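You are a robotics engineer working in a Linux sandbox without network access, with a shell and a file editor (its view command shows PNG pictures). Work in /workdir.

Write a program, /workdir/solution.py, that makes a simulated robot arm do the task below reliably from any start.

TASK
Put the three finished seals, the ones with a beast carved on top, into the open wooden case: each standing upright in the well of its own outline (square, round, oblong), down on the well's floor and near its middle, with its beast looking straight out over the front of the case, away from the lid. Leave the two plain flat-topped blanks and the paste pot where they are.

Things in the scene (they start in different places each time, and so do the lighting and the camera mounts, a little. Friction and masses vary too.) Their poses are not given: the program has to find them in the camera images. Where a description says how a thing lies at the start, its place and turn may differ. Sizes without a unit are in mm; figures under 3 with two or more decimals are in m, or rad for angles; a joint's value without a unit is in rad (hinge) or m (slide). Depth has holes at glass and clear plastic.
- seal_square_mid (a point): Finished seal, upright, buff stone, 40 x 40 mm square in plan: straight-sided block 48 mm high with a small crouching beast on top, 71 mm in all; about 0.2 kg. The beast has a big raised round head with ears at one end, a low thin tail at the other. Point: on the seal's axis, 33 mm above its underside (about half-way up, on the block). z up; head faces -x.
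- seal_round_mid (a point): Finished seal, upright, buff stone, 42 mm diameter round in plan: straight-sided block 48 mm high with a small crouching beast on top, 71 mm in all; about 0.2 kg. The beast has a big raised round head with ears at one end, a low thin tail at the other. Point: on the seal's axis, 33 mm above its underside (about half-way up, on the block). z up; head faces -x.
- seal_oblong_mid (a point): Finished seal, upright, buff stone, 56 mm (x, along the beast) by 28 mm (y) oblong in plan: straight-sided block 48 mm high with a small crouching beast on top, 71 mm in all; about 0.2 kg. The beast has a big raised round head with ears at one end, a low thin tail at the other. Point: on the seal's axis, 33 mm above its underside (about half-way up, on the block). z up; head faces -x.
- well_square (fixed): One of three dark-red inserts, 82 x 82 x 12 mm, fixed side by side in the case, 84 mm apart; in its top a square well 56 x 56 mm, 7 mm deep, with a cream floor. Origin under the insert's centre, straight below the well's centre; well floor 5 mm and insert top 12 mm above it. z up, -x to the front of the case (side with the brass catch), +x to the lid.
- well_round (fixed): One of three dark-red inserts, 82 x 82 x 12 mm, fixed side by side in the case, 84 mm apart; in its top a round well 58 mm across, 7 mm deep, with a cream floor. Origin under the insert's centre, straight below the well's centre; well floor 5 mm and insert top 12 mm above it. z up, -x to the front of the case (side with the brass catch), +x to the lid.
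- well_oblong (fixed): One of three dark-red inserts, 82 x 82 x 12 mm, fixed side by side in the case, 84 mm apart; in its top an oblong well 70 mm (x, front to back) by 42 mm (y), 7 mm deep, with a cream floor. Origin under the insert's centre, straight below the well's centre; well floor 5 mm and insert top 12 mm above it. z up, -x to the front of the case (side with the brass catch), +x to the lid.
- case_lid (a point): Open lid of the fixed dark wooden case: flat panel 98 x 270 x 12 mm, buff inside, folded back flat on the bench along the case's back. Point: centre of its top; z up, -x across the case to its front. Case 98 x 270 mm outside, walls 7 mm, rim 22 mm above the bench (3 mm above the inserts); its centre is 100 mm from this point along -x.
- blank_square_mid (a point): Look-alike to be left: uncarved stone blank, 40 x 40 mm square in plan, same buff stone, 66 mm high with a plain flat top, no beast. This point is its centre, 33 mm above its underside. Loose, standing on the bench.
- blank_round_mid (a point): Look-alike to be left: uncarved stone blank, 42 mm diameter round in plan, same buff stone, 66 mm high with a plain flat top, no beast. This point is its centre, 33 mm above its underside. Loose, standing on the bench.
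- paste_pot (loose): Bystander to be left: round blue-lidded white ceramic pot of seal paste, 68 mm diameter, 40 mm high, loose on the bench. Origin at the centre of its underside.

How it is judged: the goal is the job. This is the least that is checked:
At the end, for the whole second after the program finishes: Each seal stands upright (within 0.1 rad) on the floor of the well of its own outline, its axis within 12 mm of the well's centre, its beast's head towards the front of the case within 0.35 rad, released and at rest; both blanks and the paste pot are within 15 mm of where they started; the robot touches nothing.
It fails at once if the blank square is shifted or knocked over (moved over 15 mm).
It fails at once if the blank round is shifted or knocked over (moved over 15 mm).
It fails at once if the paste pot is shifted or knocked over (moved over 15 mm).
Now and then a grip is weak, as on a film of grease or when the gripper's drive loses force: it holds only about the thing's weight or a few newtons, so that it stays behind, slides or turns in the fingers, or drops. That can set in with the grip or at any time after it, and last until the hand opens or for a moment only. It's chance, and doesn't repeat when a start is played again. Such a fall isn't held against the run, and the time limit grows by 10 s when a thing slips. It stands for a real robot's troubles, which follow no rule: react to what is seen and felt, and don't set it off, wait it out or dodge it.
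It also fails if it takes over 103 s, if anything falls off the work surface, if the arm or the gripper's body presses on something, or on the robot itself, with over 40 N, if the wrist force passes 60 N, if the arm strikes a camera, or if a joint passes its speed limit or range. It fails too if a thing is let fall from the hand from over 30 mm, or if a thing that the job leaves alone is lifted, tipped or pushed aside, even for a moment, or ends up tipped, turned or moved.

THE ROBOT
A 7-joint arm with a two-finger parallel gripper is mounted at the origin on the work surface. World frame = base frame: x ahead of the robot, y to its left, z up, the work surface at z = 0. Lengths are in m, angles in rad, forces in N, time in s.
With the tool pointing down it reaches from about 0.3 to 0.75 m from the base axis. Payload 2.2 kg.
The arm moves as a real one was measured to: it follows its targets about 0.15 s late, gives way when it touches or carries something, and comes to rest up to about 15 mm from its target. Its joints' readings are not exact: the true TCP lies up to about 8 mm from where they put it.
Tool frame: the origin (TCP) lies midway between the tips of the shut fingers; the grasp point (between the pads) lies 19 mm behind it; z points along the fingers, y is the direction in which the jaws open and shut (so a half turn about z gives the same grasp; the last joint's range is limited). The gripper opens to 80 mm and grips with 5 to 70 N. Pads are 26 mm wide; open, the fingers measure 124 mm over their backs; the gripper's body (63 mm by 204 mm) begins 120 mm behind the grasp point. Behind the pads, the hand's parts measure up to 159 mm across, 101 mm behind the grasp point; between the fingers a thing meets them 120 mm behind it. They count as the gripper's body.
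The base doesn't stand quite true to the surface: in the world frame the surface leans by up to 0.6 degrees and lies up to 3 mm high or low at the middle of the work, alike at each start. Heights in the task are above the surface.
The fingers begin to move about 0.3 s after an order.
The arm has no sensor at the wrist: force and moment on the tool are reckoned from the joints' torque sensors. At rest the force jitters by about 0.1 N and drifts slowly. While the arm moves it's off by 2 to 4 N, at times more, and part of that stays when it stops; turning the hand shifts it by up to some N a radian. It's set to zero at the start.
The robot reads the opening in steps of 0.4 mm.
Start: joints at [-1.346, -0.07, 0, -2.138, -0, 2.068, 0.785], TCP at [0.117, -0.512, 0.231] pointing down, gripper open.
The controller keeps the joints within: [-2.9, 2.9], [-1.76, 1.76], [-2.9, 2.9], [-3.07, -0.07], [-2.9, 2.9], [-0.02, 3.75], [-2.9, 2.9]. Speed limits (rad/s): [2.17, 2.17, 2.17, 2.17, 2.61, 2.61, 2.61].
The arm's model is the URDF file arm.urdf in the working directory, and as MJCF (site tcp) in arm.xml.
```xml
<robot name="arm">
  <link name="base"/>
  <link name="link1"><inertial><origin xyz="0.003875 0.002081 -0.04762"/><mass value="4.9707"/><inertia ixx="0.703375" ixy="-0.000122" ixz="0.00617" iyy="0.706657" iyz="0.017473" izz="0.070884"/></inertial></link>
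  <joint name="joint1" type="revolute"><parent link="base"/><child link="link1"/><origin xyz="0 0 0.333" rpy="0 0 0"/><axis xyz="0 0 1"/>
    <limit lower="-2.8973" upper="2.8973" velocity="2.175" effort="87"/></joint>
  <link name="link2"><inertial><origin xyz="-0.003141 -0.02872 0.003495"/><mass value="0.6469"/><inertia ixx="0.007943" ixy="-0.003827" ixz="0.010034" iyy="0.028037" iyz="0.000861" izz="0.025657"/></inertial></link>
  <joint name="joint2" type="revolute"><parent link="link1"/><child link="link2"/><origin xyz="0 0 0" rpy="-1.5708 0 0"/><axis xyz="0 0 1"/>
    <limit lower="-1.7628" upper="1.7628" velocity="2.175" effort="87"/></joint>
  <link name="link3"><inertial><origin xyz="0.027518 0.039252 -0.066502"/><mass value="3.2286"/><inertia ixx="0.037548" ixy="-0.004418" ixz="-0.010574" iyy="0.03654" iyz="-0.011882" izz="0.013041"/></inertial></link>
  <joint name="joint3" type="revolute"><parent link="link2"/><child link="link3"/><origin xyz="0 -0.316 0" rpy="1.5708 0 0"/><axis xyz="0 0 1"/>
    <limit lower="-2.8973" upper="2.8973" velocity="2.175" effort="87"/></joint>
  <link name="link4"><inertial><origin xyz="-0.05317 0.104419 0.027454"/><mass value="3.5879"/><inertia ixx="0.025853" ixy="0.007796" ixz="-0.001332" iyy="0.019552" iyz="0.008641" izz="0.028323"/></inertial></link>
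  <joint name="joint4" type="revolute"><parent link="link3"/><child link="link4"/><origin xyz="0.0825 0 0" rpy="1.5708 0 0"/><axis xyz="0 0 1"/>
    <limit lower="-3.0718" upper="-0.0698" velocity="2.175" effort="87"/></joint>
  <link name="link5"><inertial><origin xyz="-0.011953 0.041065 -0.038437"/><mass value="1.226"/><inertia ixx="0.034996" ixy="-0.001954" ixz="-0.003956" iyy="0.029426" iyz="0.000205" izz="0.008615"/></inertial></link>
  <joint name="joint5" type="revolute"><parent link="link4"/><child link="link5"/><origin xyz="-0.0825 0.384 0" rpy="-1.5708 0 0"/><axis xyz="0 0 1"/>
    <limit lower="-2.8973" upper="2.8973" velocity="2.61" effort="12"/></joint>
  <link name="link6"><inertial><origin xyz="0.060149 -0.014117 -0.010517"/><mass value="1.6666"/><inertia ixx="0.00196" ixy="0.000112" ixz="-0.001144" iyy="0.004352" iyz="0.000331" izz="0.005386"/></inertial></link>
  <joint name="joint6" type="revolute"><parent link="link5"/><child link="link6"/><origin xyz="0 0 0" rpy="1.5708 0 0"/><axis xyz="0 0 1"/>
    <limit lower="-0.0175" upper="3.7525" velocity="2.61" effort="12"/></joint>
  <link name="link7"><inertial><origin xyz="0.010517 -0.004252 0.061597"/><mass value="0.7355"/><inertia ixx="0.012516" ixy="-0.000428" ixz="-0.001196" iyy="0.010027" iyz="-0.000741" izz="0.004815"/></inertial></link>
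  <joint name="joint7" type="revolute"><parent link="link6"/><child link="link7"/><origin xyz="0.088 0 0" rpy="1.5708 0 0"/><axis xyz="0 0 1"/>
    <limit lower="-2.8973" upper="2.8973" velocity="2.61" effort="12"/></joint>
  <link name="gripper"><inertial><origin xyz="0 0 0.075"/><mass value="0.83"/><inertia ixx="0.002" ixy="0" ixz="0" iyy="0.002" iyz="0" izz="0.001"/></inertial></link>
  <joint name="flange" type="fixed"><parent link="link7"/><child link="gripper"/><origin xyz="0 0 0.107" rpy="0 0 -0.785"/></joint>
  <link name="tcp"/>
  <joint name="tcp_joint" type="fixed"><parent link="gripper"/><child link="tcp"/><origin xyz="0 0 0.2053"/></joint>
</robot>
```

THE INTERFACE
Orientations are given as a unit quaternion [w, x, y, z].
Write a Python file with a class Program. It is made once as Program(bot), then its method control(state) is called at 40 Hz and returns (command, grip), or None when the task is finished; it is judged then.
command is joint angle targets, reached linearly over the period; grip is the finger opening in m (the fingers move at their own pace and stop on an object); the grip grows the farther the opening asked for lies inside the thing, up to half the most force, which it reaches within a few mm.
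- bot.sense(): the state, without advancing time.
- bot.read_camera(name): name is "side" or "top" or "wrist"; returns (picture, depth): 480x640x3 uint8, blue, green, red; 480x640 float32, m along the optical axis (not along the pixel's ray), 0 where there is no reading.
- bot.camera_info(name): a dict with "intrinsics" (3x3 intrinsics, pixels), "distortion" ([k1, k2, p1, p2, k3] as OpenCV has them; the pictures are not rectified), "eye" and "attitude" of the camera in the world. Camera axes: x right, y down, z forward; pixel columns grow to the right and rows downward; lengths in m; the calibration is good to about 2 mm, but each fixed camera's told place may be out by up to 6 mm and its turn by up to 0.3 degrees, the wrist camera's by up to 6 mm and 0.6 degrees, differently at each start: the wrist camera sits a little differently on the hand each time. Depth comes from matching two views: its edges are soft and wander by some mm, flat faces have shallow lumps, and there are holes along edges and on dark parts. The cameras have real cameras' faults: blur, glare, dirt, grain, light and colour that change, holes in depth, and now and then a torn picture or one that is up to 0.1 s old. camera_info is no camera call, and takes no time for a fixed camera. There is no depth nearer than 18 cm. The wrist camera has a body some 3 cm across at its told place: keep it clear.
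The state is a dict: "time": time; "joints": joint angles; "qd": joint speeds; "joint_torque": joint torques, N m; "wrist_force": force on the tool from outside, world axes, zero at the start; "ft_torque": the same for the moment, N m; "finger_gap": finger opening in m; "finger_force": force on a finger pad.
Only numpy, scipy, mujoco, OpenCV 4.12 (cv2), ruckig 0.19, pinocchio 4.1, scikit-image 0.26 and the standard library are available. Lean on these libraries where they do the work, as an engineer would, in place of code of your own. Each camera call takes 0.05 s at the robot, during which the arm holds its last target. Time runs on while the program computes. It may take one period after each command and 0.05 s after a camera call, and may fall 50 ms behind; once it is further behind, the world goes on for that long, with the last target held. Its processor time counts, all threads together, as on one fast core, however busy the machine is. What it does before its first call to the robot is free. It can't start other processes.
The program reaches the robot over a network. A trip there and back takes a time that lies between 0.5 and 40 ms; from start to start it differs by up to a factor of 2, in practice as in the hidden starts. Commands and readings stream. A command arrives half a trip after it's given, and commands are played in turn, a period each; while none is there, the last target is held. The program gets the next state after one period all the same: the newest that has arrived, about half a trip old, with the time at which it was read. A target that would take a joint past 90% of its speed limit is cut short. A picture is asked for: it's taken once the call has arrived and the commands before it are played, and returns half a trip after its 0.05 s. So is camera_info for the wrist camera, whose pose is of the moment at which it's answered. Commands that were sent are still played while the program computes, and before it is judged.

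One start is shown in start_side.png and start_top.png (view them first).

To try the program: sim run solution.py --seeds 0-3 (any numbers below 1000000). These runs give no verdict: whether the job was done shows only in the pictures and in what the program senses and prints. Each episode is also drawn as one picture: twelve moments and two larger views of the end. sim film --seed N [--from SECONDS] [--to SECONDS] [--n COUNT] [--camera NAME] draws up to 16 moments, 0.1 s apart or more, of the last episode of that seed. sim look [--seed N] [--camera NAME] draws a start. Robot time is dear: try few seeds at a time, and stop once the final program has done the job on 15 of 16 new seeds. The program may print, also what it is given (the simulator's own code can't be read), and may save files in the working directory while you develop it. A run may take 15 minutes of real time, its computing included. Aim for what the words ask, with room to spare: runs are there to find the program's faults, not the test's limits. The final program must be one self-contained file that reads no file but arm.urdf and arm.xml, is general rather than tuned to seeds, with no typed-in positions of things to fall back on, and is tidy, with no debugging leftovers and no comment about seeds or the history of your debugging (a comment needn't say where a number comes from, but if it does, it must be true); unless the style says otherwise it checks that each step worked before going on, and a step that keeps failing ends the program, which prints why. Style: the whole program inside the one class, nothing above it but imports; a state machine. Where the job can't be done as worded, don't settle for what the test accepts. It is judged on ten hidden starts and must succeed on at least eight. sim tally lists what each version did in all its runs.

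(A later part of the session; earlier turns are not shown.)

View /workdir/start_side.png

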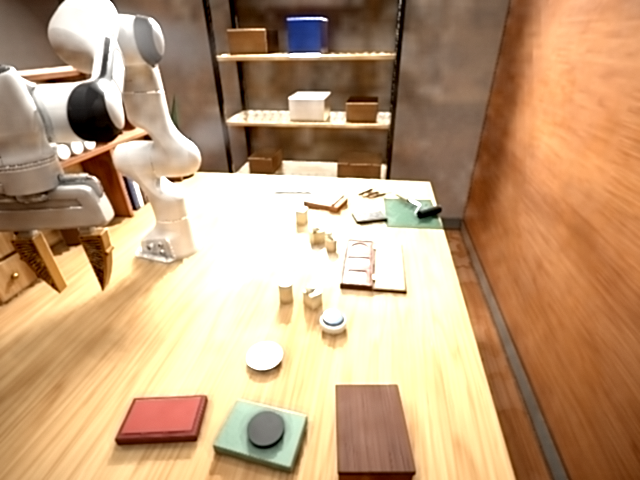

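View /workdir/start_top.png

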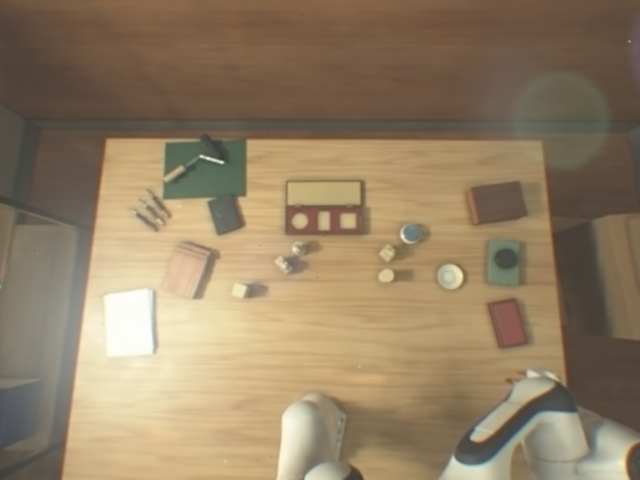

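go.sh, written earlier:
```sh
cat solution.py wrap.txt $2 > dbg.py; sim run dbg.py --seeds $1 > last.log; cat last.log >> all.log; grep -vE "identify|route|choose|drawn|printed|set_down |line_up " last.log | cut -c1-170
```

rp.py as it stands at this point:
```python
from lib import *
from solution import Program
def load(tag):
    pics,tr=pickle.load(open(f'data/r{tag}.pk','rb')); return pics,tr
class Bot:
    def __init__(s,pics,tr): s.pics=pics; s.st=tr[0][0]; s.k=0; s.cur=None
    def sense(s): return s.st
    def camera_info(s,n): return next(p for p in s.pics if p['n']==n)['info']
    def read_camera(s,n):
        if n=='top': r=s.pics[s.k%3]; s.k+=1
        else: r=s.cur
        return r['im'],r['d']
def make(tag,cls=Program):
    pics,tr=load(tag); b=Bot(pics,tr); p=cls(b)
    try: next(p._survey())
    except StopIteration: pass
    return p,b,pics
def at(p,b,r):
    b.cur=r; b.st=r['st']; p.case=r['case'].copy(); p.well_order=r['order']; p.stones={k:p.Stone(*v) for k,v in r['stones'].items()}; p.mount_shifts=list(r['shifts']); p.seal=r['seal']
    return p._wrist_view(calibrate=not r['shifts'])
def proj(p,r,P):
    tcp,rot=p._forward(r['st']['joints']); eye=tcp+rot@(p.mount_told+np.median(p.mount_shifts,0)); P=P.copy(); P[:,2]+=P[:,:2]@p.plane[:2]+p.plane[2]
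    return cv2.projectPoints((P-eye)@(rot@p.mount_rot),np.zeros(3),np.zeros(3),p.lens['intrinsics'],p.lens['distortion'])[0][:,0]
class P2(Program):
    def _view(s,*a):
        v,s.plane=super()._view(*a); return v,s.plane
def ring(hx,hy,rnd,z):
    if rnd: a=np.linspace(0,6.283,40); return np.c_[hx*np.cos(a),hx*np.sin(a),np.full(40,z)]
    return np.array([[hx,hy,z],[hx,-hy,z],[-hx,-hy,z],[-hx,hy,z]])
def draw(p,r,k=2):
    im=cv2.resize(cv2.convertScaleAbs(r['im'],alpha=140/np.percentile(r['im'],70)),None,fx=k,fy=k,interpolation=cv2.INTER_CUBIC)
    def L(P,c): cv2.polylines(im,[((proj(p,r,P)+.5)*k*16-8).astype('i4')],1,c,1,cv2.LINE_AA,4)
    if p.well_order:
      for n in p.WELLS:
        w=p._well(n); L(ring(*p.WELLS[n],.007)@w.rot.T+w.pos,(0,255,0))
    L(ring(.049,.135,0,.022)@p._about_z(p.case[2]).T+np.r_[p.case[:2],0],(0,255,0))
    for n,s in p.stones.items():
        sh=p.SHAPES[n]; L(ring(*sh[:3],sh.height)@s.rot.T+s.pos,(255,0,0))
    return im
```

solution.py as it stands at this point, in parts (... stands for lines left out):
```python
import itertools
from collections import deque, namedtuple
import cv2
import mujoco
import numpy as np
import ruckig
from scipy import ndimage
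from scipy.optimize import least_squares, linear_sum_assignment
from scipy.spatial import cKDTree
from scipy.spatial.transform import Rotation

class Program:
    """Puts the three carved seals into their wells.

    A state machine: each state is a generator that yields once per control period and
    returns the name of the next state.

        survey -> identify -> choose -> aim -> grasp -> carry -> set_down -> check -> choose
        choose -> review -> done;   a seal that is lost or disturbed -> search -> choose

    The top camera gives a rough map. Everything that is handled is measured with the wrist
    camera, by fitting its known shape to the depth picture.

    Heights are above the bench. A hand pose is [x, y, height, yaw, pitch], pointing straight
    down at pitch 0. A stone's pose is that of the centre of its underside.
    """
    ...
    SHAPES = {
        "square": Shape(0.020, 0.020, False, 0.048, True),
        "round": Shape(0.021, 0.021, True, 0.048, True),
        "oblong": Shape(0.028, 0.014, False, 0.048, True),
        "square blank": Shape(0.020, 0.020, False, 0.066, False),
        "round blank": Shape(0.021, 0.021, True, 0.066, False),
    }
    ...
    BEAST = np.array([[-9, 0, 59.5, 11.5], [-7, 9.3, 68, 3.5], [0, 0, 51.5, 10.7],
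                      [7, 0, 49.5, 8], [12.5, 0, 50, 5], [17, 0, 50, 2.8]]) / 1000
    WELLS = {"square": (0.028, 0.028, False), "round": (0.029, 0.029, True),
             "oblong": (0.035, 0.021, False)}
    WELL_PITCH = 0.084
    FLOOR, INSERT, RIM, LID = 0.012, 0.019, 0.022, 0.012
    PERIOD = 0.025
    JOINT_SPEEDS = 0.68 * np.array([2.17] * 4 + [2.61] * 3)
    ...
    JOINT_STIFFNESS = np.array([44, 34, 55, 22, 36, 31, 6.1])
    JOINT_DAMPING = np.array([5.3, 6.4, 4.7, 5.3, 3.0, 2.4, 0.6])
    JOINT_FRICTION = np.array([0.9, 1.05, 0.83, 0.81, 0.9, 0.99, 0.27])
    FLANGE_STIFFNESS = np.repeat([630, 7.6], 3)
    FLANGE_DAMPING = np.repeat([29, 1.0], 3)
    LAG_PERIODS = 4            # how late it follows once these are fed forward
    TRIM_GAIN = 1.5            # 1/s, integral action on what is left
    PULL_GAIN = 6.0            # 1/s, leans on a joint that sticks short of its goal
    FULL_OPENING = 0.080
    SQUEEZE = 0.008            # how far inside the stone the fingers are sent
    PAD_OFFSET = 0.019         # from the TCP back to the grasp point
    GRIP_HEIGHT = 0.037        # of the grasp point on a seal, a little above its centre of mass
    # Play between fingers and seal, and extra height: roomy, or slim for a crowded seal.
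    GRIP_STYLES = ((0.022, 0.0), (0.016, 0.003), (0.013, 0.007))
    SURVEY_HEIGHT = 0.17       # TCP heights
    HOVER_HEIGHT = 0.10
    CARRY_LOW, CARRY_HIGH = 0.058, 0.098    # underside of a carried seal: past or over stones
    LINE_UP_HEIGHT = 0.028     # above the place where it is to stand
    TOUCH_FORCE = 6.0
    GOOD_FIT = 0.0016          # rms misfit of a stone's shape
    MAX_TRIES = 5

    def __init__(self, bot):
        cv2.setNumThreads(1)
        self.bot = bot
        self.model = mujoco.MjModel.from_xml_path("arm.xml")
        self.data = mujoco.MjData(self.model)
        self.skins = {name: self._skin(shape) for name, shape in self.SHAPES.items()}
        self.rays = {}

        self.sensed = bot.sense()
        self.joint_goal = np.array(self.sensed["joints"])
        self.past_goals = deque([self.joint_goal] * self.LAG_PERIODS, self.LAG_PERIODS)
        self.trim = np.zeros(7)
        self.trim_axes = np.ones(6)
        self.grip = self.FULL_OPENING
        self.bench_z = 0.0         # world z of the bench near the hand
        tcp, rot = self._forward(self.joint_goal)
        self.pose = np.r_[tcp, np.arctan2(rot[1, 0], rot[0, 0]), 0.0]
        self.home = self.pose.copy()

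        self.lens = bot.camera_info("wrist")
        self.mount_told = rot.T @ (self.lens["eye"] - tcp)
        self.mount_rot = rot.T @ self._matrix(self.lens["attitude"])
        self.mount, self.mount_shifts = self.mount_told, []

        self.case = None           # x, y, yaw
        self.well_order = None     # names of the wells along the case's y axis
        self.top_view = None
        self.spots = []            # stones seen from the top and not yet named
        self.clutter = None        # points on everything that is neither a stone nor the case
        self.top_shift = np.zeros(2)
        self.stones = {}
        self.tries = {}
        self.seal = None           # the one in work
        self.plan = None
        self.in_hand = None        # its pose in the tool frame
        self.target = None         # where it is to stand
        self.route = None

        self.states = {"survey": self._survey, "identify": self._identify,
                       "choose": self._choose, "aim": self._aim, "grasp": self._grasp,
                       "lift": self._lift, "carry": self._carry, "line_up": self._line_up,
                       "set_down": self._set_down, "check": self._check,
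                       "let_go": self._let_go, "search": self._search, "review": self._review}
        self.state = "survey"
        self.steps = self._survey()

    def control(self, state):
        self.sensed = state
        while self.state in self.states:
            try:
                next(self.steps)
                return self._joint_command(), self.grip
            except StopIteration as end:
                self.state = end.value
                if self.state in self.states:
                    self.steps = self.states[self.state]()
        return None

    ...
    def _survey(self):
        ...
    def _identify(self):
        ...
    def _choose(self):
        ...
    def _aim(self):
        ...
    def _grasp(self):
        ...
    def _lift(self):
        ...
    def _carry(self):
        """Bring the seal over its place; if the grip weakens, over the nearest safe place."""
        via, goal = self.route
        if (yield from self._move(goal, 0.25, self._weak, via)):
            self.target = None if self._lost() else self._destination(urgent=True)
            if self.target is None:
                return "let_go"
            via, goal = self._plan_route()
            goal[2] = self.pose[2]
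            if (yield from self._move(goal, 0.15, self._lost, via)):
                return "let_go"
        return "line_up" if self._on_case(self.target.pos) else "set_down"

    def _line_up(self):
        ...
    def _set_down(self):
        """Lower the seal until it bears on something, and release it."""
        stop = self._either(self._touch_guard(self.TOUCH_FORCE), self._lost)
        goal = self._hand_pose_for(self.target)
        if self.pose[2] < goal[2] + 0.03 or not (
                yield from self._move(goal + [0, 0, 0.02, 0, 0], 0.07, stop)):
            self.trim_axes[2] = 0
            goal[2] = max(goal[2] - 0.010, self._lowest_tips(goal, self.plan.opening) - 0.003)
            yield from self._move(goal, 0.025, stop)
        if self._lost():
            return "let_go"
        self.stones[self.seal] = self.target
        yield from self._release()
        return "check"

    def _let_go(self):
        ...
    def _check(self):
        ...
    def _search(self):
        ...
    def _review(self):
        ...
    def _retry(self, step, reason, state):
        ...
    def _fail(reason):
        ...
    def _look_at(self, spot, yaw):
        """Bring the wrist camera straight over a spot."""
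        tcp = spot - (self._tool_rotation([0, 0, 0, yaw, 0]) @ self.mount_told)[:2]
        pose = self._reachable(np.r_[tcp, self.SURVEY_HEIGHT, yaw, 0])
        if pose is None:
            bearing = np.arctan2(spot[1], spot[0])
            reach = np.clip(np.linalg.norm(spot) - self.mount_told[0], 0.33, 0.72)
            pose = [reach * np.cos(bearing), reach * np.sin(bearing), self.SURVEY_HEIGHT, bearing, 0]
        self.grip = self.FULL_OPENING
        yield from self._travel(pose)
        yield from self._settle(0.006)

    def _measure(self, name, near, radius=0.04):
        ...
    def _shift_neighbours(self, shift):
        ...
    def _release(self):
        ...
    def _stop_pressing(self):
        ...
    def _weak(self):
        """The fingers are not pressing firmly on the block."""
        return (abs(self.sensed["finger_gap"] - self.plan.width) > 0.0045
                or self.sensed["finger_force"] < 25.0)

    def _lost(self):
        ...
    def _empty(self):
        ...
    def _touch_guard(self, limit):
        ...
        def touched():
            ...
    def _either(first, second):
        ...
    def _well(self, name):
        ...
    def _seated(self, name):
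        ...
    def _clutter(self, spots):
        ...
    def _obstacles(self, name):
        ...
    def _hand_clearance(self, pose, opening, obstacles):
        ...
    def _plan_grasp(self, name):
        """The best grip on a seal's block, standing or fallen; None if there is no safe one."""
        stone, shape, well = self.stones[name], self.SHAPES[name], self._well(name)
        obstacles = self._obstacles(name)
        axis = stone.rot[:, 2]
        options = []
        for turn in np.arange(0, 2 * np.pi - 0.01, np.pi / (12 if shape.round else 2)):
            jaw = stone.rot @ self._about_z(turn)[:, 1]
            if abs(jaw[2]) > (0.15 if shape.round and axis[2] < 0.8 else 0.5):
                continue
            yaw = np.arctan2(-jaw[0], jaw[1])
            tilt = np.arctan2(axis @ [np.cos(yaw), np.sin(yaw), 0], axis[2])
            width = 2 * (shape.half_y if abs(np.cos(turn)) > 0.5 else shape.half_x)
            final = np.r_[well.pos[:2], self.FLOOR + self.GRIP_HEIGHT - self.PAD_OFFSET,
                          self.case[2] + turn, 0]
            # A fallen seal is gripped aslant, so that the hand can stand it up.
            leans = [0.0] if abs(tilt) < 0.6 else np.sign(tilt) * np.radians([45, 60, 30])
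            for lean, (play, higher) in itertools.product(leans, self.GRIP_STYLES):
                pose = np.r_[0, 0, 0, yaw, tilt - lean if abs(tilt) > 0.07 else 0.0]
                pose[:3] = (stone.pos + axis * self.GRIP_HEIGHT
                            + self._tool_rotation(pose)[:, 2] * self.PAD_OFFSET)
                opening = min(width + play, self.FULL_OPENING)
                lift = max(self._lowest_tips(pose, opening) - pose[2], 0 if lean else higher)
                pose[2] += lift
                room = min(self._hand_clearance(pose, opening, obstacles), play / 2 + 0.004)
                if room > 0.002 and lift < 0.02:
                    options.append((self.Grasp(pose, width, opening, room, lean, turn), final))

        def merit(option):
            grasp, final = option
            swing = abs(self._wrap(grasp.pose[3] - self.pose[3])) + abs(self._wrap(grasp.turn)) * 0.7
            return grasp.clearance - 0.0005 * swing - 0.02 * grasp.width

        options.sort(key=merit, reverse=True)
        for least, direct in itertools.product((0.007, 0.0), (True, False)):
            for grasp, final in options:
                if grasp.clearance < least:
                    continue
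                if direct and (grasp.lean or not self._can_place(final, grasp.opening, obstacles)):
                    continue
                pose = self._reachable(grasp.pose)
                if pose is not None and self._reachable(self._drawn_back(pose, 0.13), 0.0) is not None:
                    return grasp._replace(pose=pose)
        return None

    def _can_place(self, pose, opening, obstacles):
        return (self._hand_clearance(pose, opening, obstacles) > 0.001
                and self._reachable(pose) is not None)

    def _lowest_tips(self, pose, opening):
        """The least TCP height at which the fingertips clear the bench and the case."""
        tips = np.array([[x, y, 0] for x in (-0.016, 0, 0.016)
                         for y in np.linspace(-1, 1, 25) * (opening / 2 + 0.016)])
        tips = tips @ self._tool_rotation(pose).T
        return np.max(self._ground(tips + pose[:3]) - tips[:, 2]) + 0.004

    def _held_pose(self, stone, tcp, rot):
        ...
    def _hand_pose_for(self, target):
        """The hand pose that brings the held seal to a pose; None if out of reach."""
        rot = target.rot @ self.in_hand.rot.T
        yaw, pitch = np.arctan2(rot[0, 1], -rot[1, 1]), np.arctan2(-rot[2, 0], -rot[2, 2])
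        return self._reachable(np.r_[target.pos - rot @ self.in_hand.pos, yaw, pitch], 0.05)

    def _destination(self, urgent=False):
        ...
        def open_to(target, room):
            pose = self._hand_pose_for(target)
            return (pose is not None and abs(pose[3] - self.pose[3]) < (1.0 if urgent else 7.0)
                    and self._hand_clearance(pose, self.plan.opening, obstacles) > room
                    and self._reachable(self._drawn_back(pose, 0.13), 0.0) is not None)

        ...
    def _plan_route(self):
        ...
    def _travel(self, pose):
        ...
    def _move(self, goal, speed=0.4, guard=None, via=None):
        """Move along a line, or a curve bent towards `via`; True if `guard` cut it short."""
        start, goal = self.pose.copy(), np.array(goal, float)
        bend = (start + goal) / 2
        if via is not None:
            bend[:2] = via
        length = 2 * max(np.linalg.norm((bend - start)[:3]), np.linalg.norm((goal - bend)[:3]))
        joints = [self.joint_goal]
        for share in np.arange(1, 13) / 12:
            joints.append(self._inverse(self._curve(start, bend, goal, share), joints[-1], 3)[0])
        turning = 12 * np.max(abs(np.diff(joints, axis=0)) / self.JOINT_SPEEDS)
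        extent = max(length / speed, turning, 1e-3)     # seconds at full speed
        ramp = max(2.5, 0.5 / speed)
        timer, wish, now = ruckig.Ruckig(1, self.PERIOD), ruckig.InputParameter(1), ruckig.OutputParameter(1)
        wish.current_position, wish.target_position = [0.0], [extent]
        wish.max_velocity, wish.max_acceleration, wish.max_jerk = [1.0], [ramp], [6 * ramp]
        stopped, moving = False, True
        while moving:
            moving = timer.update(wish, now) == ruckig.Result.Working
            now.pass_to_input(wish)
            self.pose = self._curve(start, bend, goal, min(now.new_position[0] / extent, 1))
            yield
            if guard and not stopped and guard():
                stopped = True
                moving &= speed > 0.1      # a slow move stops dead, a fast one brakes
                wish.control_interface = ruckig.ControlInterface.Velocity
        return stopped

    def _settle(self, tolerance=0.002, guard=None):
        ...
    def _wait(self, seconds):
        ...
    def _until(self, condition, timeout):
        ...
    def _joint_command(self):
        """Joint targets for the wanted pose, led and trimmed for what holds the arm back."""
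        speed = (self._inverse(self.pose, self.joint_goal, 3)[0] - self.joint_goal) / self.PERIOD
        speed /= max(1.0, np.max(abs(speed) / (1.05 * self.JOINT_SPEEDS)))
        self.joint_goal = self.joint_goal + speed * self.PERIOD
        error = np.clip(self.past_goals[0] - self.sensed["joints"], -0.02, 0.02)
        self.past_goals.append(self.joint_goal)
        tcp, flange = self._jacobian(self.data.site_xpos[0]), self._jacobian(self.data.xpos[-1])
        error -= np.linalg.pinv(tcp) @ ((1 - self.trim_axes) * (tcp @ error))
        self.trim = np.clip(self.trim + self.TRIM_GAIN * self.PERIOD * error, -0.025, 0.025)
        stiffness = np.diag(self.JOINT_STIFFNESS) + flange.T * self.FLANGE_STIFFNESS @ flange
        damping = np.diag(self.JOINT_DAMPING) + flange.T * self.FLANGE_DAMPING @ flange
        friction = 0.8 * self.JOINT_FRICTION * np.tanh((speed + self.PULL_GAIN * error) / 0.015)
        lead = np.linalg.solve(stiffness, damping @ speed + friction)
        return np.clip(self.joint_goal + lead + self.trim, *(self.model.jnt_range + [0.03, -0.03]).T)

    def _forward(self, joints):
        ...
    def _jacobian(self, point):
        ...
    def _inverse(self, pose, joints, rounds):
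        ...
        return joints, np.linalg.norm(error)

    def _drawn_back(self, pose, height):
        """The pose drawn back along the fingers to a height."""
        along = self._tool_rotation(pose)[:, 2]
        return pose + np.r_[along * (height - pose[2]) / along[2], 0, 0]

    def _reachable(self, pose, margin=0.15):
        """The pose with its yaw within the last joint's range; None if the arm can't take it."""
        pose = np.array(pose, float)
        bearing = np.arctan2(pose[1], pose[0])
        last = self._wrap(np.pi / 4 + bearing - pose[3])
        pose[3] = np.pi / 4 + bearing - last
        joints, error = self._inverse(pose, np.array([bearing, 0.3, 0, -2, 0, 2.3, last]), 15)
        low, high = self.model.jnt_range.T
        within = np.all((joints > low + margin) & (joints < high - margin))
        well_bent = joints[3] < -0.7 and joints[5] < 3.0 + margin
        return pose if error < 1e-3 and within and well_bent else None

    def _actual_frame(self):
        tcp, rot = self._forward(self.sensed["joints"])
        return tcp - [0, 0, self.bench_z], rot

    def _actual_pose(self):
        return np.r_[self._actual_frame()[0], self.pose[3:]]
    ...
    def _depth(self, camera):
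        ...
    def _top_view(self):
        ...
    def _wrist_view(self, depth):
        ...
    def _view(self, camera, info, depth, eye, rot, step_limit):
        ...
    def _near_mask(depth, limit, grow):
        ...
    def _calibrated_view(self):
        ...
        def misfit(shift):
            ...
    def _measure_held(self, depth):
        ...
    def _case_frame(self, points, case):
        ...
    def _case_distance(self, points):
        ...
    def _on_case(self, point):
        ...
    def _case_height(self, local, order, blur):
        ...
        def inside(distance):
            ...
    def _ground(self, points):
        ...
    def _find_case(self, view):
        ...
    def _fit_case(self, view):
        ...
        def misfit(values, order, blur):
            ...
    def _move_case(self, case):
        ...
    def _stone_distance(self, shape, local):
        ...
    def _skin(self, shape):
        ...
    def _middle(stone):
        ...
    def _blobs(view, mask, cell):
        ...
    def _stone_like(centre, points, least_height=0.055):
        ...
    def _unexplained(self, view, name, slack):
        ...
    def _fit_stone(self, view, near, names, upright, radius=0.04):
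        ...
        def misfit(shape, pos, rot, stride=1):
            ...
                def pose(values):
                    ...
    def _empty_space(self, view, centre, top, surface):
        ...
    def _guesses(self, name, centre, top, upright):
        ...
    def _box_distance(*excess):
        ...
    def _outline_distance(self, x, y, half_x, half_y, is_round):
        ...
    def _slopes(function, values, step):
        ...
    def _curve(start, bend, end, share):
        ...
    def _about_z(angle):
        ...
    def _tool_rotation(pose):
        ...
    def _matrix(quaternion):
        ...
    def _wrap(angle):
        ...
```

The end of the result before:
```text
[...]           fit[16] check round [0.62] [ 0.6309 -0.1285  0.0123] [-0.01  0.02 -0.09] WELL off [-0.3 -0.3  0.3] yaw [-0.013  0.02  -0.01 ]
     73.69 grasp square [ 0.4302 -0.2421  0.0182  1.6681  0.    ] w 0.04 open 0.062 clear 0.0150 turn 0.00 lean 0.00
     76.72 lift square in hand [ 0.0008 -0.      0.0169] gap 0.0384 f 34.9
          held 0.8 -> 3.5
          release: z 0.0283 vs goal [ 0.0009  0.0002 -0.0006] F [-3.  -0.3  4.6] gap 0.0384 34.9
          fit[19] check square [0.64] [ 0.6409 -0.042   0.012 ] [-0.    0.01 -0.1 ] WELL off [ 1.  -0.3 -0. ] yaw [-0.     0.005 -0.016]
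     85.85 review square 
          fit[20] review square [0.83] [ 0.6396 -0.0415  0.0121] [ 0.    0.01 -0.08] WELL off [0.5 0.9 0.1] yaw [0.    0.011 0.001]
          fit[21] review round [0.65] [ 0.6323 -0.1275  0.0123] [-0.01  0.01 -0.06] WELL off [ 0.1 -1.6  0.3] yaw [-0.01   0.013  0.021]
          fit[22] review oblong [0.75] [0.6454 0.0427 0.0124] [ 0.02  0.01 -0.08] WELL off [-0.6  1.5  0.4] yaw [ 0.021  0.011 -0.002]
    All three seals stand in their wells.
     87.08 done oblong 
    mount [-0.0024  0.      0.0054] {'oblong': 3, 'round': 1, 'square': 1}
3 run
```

```bash
cd /workdir; python - <<'E'
s=open('rp.py').read()
s=s.replace("return pics,tr\n","\n    for r in pics: r['d']=(r['d']*1e-4).astype('f4'); r['im']=cv2.resize(r['im'],None,fx=2,fy=2)\n    return pics,tr\n",1).replace("'rb')); \n","'rb'))\n")
s=s.replace("r=s.pics[s.k%3]","r=s.pics[0]").replace("return p._wrist_view(calibrate=not r['shifts'])","p.mount=p.mount_told+np.median(r['shifts'],0)\n    return p._wrist_view(r['d'])")
open('rp.py','w').write(s)
E
cat > v9.py <<'E'
from rp import *
import time
t=[]
for tag,I in (('1799224333_7684',(6,7,8,9)),('1799224333_7683',(6,7))):
  p,b,pics=make(tag,P2)
  for i in I:
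    r=pics[i]; v=at(p,b,r); n=r['seal']; near=p._forward(r['st']['joints'])[0][:2]; t0=time.time()
    F=p._fit_stone(v,near,[n],False,.2); print(i,F[n][0],F[n][1].pos,F[n][1].rot[:,2],time.time()-t0)
    im=r['im'].copy(); m=p._unexplained(v,n,.005); im[m,2]=255; s=F[n][1]
    for u in proj(p,r,p.skins[n][::3]@s.rot.T+s.pos): cv2.circle(im,tuple(u.astype(int).tolist()),1,(255,0,0),-1)
    t.append(im)
cv2.imwrite('m.png',np.vstack([np.hstack(t[:3]),np.hstack(t[3:])]))
E
python v9.py
```

View /workdir/m.png

```text
6 0.0033049409295846923 [0.5602 0.0211 0.0415] [-0.9861  0.1659  0.0058] 0.17813491821289062
7 0.0015728230088459805 [0.5116 0.0456 0.0293] [ 0.9749 -0.2202 -0.0339] 0.24259233474731445
8 0.0005968063344527995 [0.5604 0.032  0.0281] [-0.9801  0.1983 -0.0013] 0.22194242477416992
9 0.0006634580114203816 [0.565  0.0355 0.0283] [-0.9842  0.1767 -0.0067] 0.1597902774810791
6 0.0006165787427837689 [0.5539 0.1496 0.0139] [-0.9877  0.1562 -0.001 ] 0.15116310119628906
7 0.0006619237471719354 [0.5567 0.1566 0.0139] [-0.9917  0.1288  0.0041] 0.12377095222473145
```

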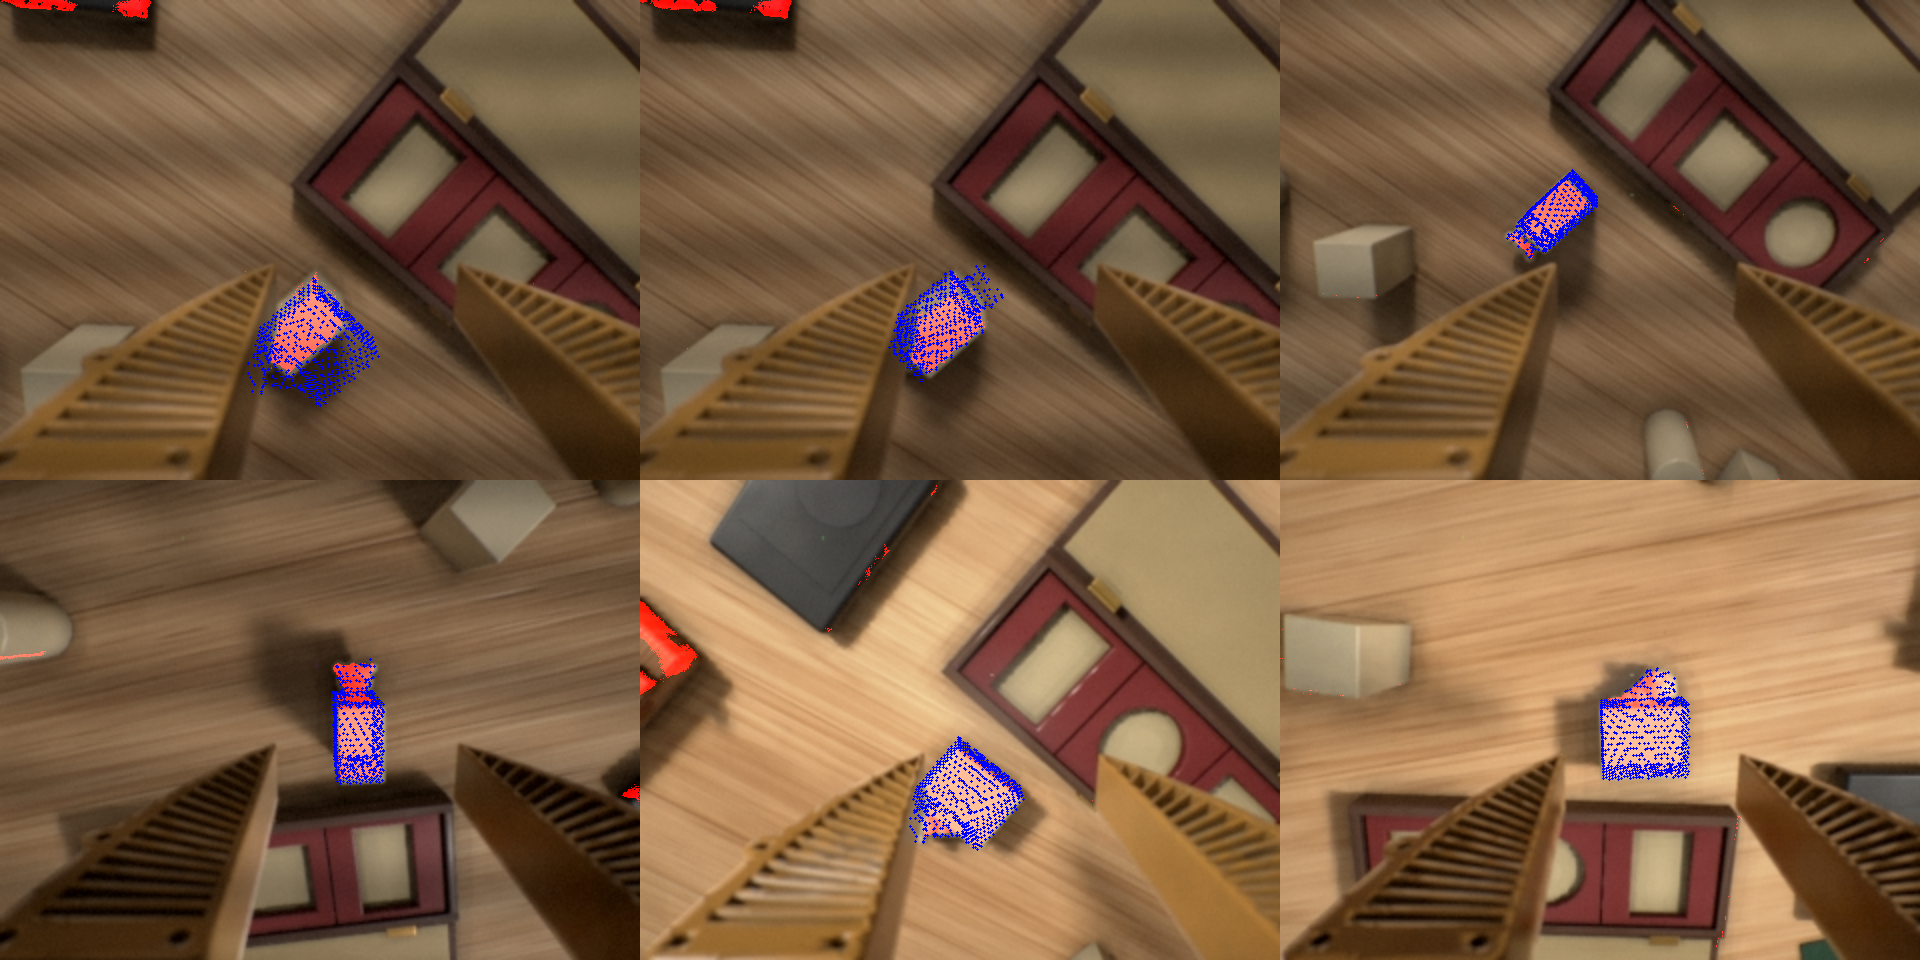

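```bash
cd /workdir; python - <<'E'
s=open('solution.py').read()
def between(a,b,new):
    global s
    i=s.index(a); j=s.index(b,i); s=s[:i]+new+s[j:]
def rep(a,b):
    global s
    assert s.count(a)==1,(a,s.count(a)); s=s.replace(a,b)
rep("GOOD_FIT = 0.0016 ","GOOD_FIT = 0.0013 ")
rep('''            self.target = None if self._lost() else self._destination(urgent=True)
            if self.target is None:
                return "let_go"
''','''            if self._lost():
                return "let_go"
            self.target = self._destination(urgent=True) or self.target
''')
rep('''        """The hand pose that brings the held seal to a pose; None if out of reach."""''','''        """The hand pose that brings the held seal to a pose."""''')
rep("self._reachable(np.r_[target.pos - rot @ self.in_hand.pos, yaw, pitch], 0.05)","self._unwound(np.r_[target.pos - rot @ self.in_hand.pos, yaw, pitch])")
rep('''            return (pose is not None and abs(pose[3] - self.pose[3]) < (1.0 if urgent else 7.0)
                    and self._hand_clearance(pose, self.plan.opening, obstacles) > room
                    and self._reachable(self._drawn_back(pose, 0.13), 0.0) is not None)
''','''            return (not (urgent and abs(pose[3] - self.pose[3]) > 1.0)
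                    and self._hand_clearance(pose, self.plan.opening, obstacles) > room
                    and self._approachable(pose, 0.1))
''')
between("    def _reachable(self","    def _actual_frame",'''    def _unwound(self, pose):
        """The same pose, with the yaw that keeps the last joint within half a turn of zero."""
        pose = np.array(pose, float)
        neutral = np.arctan2(pose[1], pose[0]) + np.pi / 4
        pose[3] = neutral + self._wrap(pose[3] - neutral)
        return pose

    def _reachable(self, pose, margin=0.1):
        """The arm can take the pose, off its joint limits and with elbow and wrist bent."""
        bearing = np.arctan2(pose[1], pose[0])
        last = self._wrap(bearing + np.pi / 4 - pose[3])
        joints, error = self._inverse(pose, np.array([bearing, 0.3, 0, -2, 0, 2.3, last]), 15)
        low, high = self.model.jnt_range.T
        return bool(error < 1e-3 and np.all((joints > low + margin) & (joints < high - margin))
                    and joints[3] < -0.7 and joints[5] < 3.15)

    def _approachable(self, pose, margin):
        return self._reachable(pose, margin) and self._reachable(self._drawn_back(pose, 0.13), 0.06)

''')
rep('''        pose = self._reachable(np.r_[tcp, self.SURVEY_HEIGHT, yaw, 0])
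        if pose is None:
''','''        pose = self._unwound(np.r_[tcp, self.SURVEY_HEIGHT, yaw, 0])
        if not self._reachable(pose):
''')
between("        for least, direct in itertools","    def _lowest_tips",'''        # Room for the fingers counts most; then, that the same grip can serve the well.
        for least, direct in itertools.product((0.007, 0.0), (True, False)):
            for grasp, final in options:
                if grasp.clearance < least or not self._approachable(grasp.pose, 0.15):
                    continue
                if not direct or (not grasp.lean and self._approachable(final, 0.15)
                                  and self._hand_clearance(final, grasp.opening, obstacles) > 0.003):
                    return grasp
        return None

''')
rep("options.append((self.Grasp(pose, width, opening, room, lean, turn), final))","grasp = self.Grasp(self._unwound(pose), width, opening, room, lean, turn)\n                    options.append((grasp, final))")
rep('''        return (abs(self.sensed["finger_gap"] - self.plan.width) > 0.0045
''','''        return (abs(self.sensed["finger_gap"] - self.plan.width) > min(0.0045, 0.11 * self.plan.width)
''')
rep("[0.03, -0.03]","[0.05, -0.05]")
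rep("HOVER_HEIGHT = 0.10\n","HOVER_HEIGHT = 0.104\n")
rep('''        survey -> identify -> choose -> aim -> grasp -> carry -> set_down -> check -> choose
        choose -> review -> done;   a seal that is lost or disturbed -> search -> choose
''','''        survey -> identify -> choose -> review -> done
        choose -> aim -> grasp -> lift -> carry -> line_up -> set_down -> check -> choose
        a weak or lost grip -> let_go -> search -> choose
''')
between("        self.states = {","        self.state = ",'''        self.states = {
            "survey": self._survey, "identify": self._identify, "choose": self._choose,
            "aim": self._aim, "grasp": self._grasp, "lift": self._lift, "carry": self._carry,
            "line_up": self._line_up, "set_down": self._set_down, "check": self._check,
            "let_go": self._let_go, "search": self._search, "review": self._review}
''')
rep('''        timer, wish, now = ruckig.Ruckig(1, self.PERIOD), ruckig.InputParameter(1), ruckig.OutputParameter(1)
''','''        timer = ruckig.Ruckig(1, self.PERIOD)
        wish, now = ruckig.InputParameter(1), ruckig.OutputParameter(1)
''')
open('solution.py','w').write(s)
t=open('topple.txt').read()
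t=t.replace("s.tries[s.seal]>1 or s.done>=1","s.tries[s.seal]>1 or s.done>=1 or s.seal!=WHO")
t=t.replace("""        g=s._reachable([*xy,.13,yaw,pitch],0)
        if g is None: g=s._reachable([*xy,.13,yaw,-pitch],0)""","""        g=s._unwound([*xy,.13,yaw,pitch])
        if not s._reachable(g): g[4]*=-1""")
t=t.replace("rng.uniform(-.02,.02),rng.uniform(-.02,.02),0]","rng.uniform(-.02,.02),rng.choice([-.018,.018]),0]").replace("s.case[2]+rng.uniform(-1,1); pitch=0","s.case[2]+rng.uniform(-.4,.4); pitch=0")
t=t.replace("        return 'search'","        if mode=='bench': yield from s._move([.4,-.3*np.sign(s.pose[1]),.12,0,0])\n        return 'search'")
t=t.replace("        mode=MODE\n","").replace("        if s.plan.lean or","        mode,WHO=[('bench','round'),('well','square'),('well','round'),('bench','round')][len(s.spots) and int(MODE)]\n        if s.plan.lean or")
open('topple.txt','w').write(t)
E
(cat topple.txt; echo "MODE=0")>t.txt; bash go.sh 13-14 t.txt; (cat topple.txt; echo "MODE=1")>t.txt; bash go.sh 15-16 t.txt
```

```text
seed 13: ran (96.12 s, 3.04 s of it while the program computed)
  peaks (forces smoothed over 0.04 s; joint_speed as a share of its limit): {'wrist_N': 7.78, 'joint_speed': 0.74}
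    tag 1799224580_21922
          case True [ 0.6228 -0.0953 -0.2435] [-0.0092 -0.0153 -0.034 ] ('square', 'round', 'oblong')
     10.64 grasp square [0.4655 0.044  0.0185 0.9147 0.    ] w 0.04 open 0.062 clear 0.0150 turn 0.00 lean 0.00
     14.08 lift square in hand [-0.0015 -0.      0.0177] gap 0.0380 f 35.0
          held -1.5 -> 1.4
          release: z 0.0286 vs goal [ 0.0007  0.0003 -0.0011] F [ 1.3 -0.8  3.2] gap 0.038 35.0
          fit[7] check square [0.71] [ 0.601  -0.1743  0.0123] [-0.    0.01 -0.26] WELL off [-0.5  0.1  0.3] yaw [-0.003  0.008 -0.025]
     24.48 grasp round [ 0.4256 -0.2367  0.0187  0.0892  0.    ] w 0.042 open 0.064 clear 0.0150 turn 4.45 lean 0.00
     27.64 lift round in hand [-0.0019 -0.      0.0167] gap 0.0399 f 34.9
          DEST !!! True [ 0.4256 -0.2367  0.0748  0.0892  0.    ] [ 0.4256 -0.2367  0.    ] 34.89565893105464 0.039900000000000005
    TOPPLED round [ 0.387  -0.2984  0.0387  0.4104 -0.9   ]
          release: z 0.0392 vs goal [-0.2331 -0.2043  0.0104] F [ 0.2 -1.2 -1.7] gap 0.0802 0.0
          fit[9] none round
          fit[9] none round
     40.89 search round 
          fit[10] none round
          fit[10] none round
          fit[11] none round
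          fit[11] none round
          fit[12] none round
          fit[12] none round
          fit[14] search round [3.67] [ 0.3237 -0.358  -0.0035] [ 0.56 -0.6   2.88] 
          fit[14] search round [0.62] [ 0.3775 -0.3308  0.0208] [-1.57 -0.91  1.96] 
     50.22 grasp round [ 0.356  -0.3396  0.0153  0.3955 -0.786 ] w 0.042 open 0.064 clear 0.0150 turn 5.50 lean -0.79
          DEST !!! False [ 0.356  -0.3396  0.0153  0.3955 -0.786 ] [ 0.356  -0.3396  0.    ] 35.00011056661606 0.03914
     55.62 lift round in hand [0.0217 0.     0.0099] gap 0.0391 f 35.0
          release: z 0.0361 vs goal [-0.     -0.0001  0.0137] F [ 5.1 -0.3  1.8] gap 0.0391 35.0
          fit[16] check round [0.61] [ 0.3533 -0.3375  0.0005] [0.   0.02 1.  ] 
     64.69 grasp round [ 0.3545 -0.3362  0.0185  0.4589  0.    ] w 0.042 open 0.064 clear 0.0150 turn 5.76 lean 0.00
     67.88 lift round in hand [-0.001  -0.      0.0169] gap 0.0395 f 35.0
          held -1.0 -> 2.1
          release: z 0.0292 vs goal [0.0012 0.0003 0.0003] F [ 0.  -0.8  4.6] gap 0.0395 35.0
          fit[19] check round [0.65] [ 0.6238 -0.0933  0.0123] [ 0.    0.01 -0.24] WELL off [0.7 1.4 0.3] yaw [0.001 0.013 0.005]
     80.18 grasp oblong [0.3825 0.3181 0.0186 0.1117 0.    ] w 0.056 open 0.078 clear 0.0150 turn 1.57 lean 0.00
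     83.08 lift oblong in hand [-0.0012  0.      0.0167] gap 0.0543 f 35.0
          held -1.2 -> -2.8
          release: z 0.0283 vs goal [ 0.0007  0.0005 -0.0004] F [ 3.2 -0.7  2.7] gap 0.0543 35.0
          fit[22] check oblong [0.71] [ 0.6455 -0.0126  0.0125] [-0.01  0.01 -0.24] WELL off [-0.7 -0.   0.5] yaw [-0.01   0.009 -0.002]
     92.49 review oblong 
          fit[23] review square [0.67] [ 0.6023 -0.176   0.0124] [-0.02  0.02 -0.26] WELL off [-1.  -0.1  0.4] yaw [-0.019  0.019 -0.026]
          fit[24] review round [0.7] [ 0.6222 -0.0933  0.0125] [-0.    0.04 -0.22] WELL off [-0.4  0.8  0.5] yaw [-0.002  0.035  0.021]
          fit[25] review oblong [0.81] [ 0.6429 -0.0117  0.0124] [-0.    0.01 -0.23] WELL off [0.2 1.2 0.4] yaw [-0.005  0.012  0.013]
    All three seals stand in their wells.
     94.07 done oblong 
    mount [ 0.0002 -0.004   0.0027] {'square': 1, 'round': 3, 'oblong': 1}
seed 14: ran (96.01 s, 3.02 s of it while the program computed)
  peaks (forces smoothed over 0.04 s; joint_speed as a share of its limit): {'wrist_N': 10.8, 'joint_speed': 0.79}
    tag 1799224580_21923
          case True [0.6116 0.0315 0.0947] [-0.0044 -0.0165 -0.01  ] ('round', 'square', 'oblong')
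      9.82 grasp square [ 0.4932 -0.0613  0.0182  0.1024  0.    ] w 0.04 open 0.062 clear 0.0150 turn 4.71 lean 0.00
     12.97 lift square in hand [-0.0019 -0.      0.017 ] gap 0.0395 f 35.0
          held -1.9 -> 0.2
          release: z 0.0287 vs goal [ 0.0007  0.0003 -0.0003] F [-1.3  0.1  2.4] gap 0.0395 35.0
          fit[7] check square [0.66] [0.6135 0.0317 0.012 ] [-0.    0.01  0.13] WELL off [-0.1 -0.2  0. ] yaw [-0.     0.014  0.028]
     22.36 grasp round [ 0.4606  0.1108  0.0181 -1.6823  0.    ] w 0.042 open 0.064 clear 0.0150 turn 0.00 lean 0.00
     25.60 lift round in hand [0.0006 0.     0.017 ] gap 0.0395 f 35.0
          DEST !!! True [ 0.4606  0.1108  0.075  -1.6823  0.    ] [0.4606 0.1108 0.    ] 34.98611479997635 0.03952
    TOPPLED round [0.4696 0.0769 0.0433 0.7024 0.9   ]
          release: z 0.0436 vs goal [-0.1505  0.1284  0.0146] F [ 0.1  0.1 -2.1] gap 0.0802 0.0
          fit[9] none round
          fit[9] none round
     43.00 search round 
          fit[10] none round
          fit[10] none round
          fit[11] none round
          fit[11] none round
          fit[12] none round
          fit[12] none round
          fit[14] search round [4.87] [ 0.5251  0.1283 -0.0031] [ 0.33 -0.73  0.25] 
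          fit[14] search round [0.87] [0.4753 0.0868 0.0199] [0.19 1.53 0.86] 
     51.50 grasp round [0.4989 0.104  0.0113 0.688  0.473 ] w 0.042 open 0.064 clear 0.0150 turn 0.00 lean 1.05
          DEST !!! False [0.4989 0.104  0.0113 0.688  0.473 ] [0.4989 0.104  0.    ] 35.232786066117114 0.03914
     56.57 lift round in hand [-0.0289  0.      0.005 ] gap 0.0391 f 35.2
          release: z 0.0306 vs goal [ 0.0007 -0.0001  0.0031] F [-0.4  0.7  3.4] gap 0.0391 35.0
          fit[16] check round [0.7] [0.5033 0.0913 0.0001] [ 0.01 -0.    1.42] 
     67.75 grasp round [0.5037 0.0904 0.0181 1.4291 0.    ] w 0.042 open 0.064 clear 0.0150 turn 0.00 lean 0.00
     70.97 lift round in hand [-0.0011 -0.      0.0166] gap 0.0395 f 35.0
          held -1.1 -> 1.4
          release: z 0.0282 vs goal [ 0.0007  0.0001 -0.0004] F [-0.7  0.3  1.5] gap 0.0388 35.0
          fit[19] check round [0.71] [ 0.6185 -0.0532  0.012 ] [-0.    0.02  0.09] WELL off [-0.1 -1.2  0. ] yaw [-0.005  0.016 -0.011]
     81.47 grasp oblong [ 0.4379  0.2515  0.0184 -0.1112  0.    ] w 0.056 open 0.078 clear 0.0150 turn 1.57 lean 0.00
     84.49 lift oblong in hand [-0.0012  0.      0.0165] gap 0.0543 f 35.0
          held -1.2 -> -2.4
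          release: z 0.0281 vs goal [ 0.0005 -0.0001 -0.0004] F [ 0.  -0.   2.8] gap 0.0543 35.0
          fit[22] check oblong [0.74] [0.6074 0.1132 0.0122] [-0.01  0.02  0.09] WELL off [-0.3 -0.6  0.2] yaw [-0.006  0.016 -0.003]
     92.52 review oblong 
          fit[23] review square [0.69] [0.6116 0.0304 0.0121] [-0.01  0.01  0.08] WELL off [ 0.2 -1.4  0.1] yaw [-0.009  0.015 -0.018]
          fit[24] review round [0.72] [ 0.6189 -0.0548  0.0123] [-0.03  0.02  0.03] WELL off [-1.1 -2.8  0.3] yaw [-0.031  0.023 -0.073]
          fit[25] review oblong [0.73] [0.603  0.1156 0.0122] [0.   0.01 0.07] WELL off [0.4 0.2 0.2] yaw [ 0.003  0.009 -0.031]
    All three seals stand in their wells.
     94.04 done oblong 
    mount [ 0.0016 -0.0018  0.0034] {'square': 1, 'round': 3, 'oblong': 1}
2 run
seed 15: ran (75.48 s, 2.7 s of it while the program computed)
  peaks (forces smoothed over 0.04 s; joint_speed as a share of its limit): {'wrist_N': 8.46, 'joint_speed': 0.71}
    tag 1799224720_389
          case True [0.6    0.0285 0.0545] [-0.008  -0.0115  0.0545] ('round', 'square', 'oblong')
     11.89 grasp square [0.4099 0.2181 0.0182 0.4602 0.    ] w 0.04 open 0.062 clear 0.0150 turn 4.71 lean 0.00
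     15.04 lift square in hand [-0.0027 -0.      0.0171] gap 0.0395 f 35.0
    TOPPLED square [0.615  0.0113 0.0468 0.2671 0.    ]
          release: z 0.0475 vs goal [ 0.0158 -0.0151  0.0183] F [-2.9 -1.4  0.6] gap 0.0802 0.0
          fit[7] search square [0.64] [0.6133 0.0069 0.0189] [0.02 0.02 1.78] WELL off [ 11.3 -22.4   6.9] yaw [0.022 0.02  1.725]
     24.62 grasp square [0.6138 0.0081 0.0369 0.2195 0.    ] w 0.04 open 0.062 clear 0.0150 turn 4.71 lean 0.00
     27.63 lift square in hand [-0.0008 -0.      0.015 ] gap 0.0388 f 35.7
     27.96 let_go square !!!!!! gap 0.0388 f 24.4 [0.6138 0.0081 0.0394 0.2195 0.    ]
          release: z 0.0203 vs goal [ 0.0135 -0.0197 -0.0067] F [-2.5 -0.6  5.9] gap 0.0391 25.1
          fit[9] search square [0.64] [0.6152 0.0039 0.0189] [0.01 0.01 1.82] WELL off [ 13.1 -25.8   6.9] yaw [0.011 0.015 1.764]
     32.18 grasp square [0.615  0.0045 0.0369 0.2529 0.    ] w 0.04 open 0.062 clear 0.0150 turn 4.71 lean 0.00
     35.23 lift square in hand [-0.0007 -0.      0.0148] gap 0.0384 f 35.0
          held -0.7 -> 1.8
          release: z 0.0272 vs goal [0.0003 0.0004 0.0004] F [-0.7 -0.5  3.2] gap 0.0384 35.0
          fit[12] check square [0.6] [0.6032 0.031  0.0118] [0.01 0.01 0.08] WELL off [-0.1  1.  -0.2] yaw [0.01  0.008 0.025]
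     45.54 grasp oblong [ 0.4823 -0.2245  0.0181  0.944   0.    ] w 0.028 open 0.050 clear 0.0150 turn 0.00 lean 0.00
     48.83 lift oblong in hand [-0.0008 -0.      0.0164] gap 0.0262 f 35.0
          held -0.8 -> 2.1
          release: z 0.0283 vs goal [ 0.0007  0.0007 -0.0001] F [-3.3 -0.4  6.5] gap 0.0262 35.0
          fit[15] check oblong [0.72] [0.5994 0.1149 0.0118] [0.   0.01 0.05] WELL off [ 0.5  1.3 -0.2] yaw [ 0.003  0.009 -0.009]
     61.17 grasp round [ 0.5672 -0.2701  0.018   0.2513  0.    ] w 0.042 open 0.064 clear 0.0150 turn 5.50 lean 0.00
     64.27 lift round in hand [-0.0007  0.      0.0148] gap 0.0388 f 35.0
          held -0.7 -> 1.9
          release: z 0.0267 vs goal [ 0.0004  0.0003 -0.0001] F [-1.6  0.2  4. ] gap 0.0388 35.0
          fit[18] check round [0.64] [ 0.604  -0.0543  0.0118] [0.   0.02 0.03] WELL off [-0.3 -0.1 -0.2] yaw [ 0.003  0.017 -0.026]
     71.96 review round 
          fit[19] review square [0.7] [0.6001 0.0301 0.0119] [-0.    0.02  0.07] WELL off [ 0.5  1.  -0.1] yaw [-0.001  0.021  0.008]
          fit[20] review round [0.65] [ 0.6034 -0.0556  0.012 ] [-0.01  0.02 -0.02] WELL off [-1.3 -0.8 -0. ] yaw [-0.005  0.024 -0.078]
          fit[21] review oblong [0.81] [0.5949 0.1149 0.0121] [0.   0.01 0.06] WELL off [0.3 1.9 0.1] yaw [0.002 0.014 0.006]
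    All three seals stand in their wells.
     73.36 done oblong 
    mount [-0.0009  0.005   0.0066] {'square': 3, 'oblong': 1, 'round': 1}
seed 16: ran (66.08 s, 2.58 s of it while the program computed)
  peaks (forces smoothed over 0.04 s; joint_speed as a share of its limit): {'wrist_N': 7.56, 'joint_speed': 0.72}
    tag 1799224720_390
          case True [ 0.616  -0.0777  0.0811] [ 0.      0.0023 -0.0236] ('oblong', 'round', 'square')
     11.76 grasp round [ 0.4372 -0.0621  0.0179  0.1276  0.    ] w 0.042 open 0.064 clear 0.0150 turn 0.52 lean 0.00
     15.27 lift round in hand [-0.0026 -0.      0.0179] gap 0.0395 f 35.0
          held -2.6 -> -0.5
          release: z 0.0292 vs goal [ 0.0004 -0.0004 -0.0007] F [1.5 2.5 2.8] gap 0.0395 35.0
          fit[8] check round [0.66] [ 0.6191 -0.0788  0.0116] [-0.01  0.01  0.06] WELL off [ 0.7 -1.1 -0.4] yaw [-0.008  0.008 -0.024]
     24.33 grasp square [ 0.4829 -0.2239  0.018   0.7377  0.    ] w 0.04 open 0.062 clear 0.0150 turn 1.57 lean 0.00
     27.38 lift square in hand [-0.001  -0.      0.0161] gap 0.0395 f 34.9
    TOPPLED square [ 0.6209  0.0248  0.0477 -0.1184  0.    ]
          release: z 0.0484 vs goal [0.0109 0.0183 0.0203] F [ 1.4  0.9 -0.6] gap 0.0802 0.0
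          fit[10] search square [0.72] [0.6178 0.0282 0.0166] [-0.03  0.23 -1.56] WELL off [ 5.9 20.7  4.6] yaw [-0.025  0.234 -1.639]
     37.00 grasp square [0.6186 0.0195 0.0337 0.0261 0.    ] w 0.04 open 0.062 clear 0.0150 turn 1.57 lean 0.00
     40.01 lift square in hand [-0.0013 -0.      0.0152] gap 0.0410 f 33.6
          held -1.3 -> -0.5
          release: z 0.0307 vs goal [ 0.0009 -0.      0.0036] F [-2.1  4.3  3.7] gap 0.0399 34.0
          fit[13] check square [0.59] [0.614  0.0034 0.0117] [-0.01  0.01  0.04] WELL off [-0.4 -0.9 -0.3] yaw [-0.006  0.01  -0.045]
     49.47 grasp oblong [0.4982 0.133  0.018  0.1824 0.    ] w 0.028 open 0.050 clear 0.0150 turn 0.00 lean 0.00
     52.75 lift oblong in hand [-0.0017 -0.      0.0166] gap 0.0262 f 35.0
          held -1.7 -> -0.7
          release: z 0.0278 vs goal [ 0.0002 -0.0007 -0.0008] F [1.1 2.2 4.2] gap 0.0262 35.0
          fit[16] check oblong [0.67] [ 0.6233 -0.1637  0.0117] [ 0.   -0.    0.05] WELL off [ 0.2 -2.1 -0.3] yaw [ 0.002 -0.    -0.027]
     62.68 review oblong 
          fit[17] review square [0.69] [0.6095 0.0057 0.0117] [0.01 0.01 0.12] WELL off [-0.  -0.5 -0.3] yaw [0.011 0.007 0.034]
          fit[18] review round [0.62] [ 0.6161 -0.0783  0.0118] [-0.    0.02  0.09] WELL off [-0.3 -0.8 -0.2] yaw [-0.004  0.019  0.006]
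          fit[19] review oblong [0.76] [ 0.6224 -0.1645  0.0118] [-0.01  0.01  0.07] WELL off [-1.  -3.2 -0.2] yaw [-0.009  0.012 -0.017]
    All three seals stand in their wells.
     63.98 done oblong 
    mount [0.0025 0.0003 0.006 ] {'round': 1, 'square': 2, 'oblong': 1}
2 run
```

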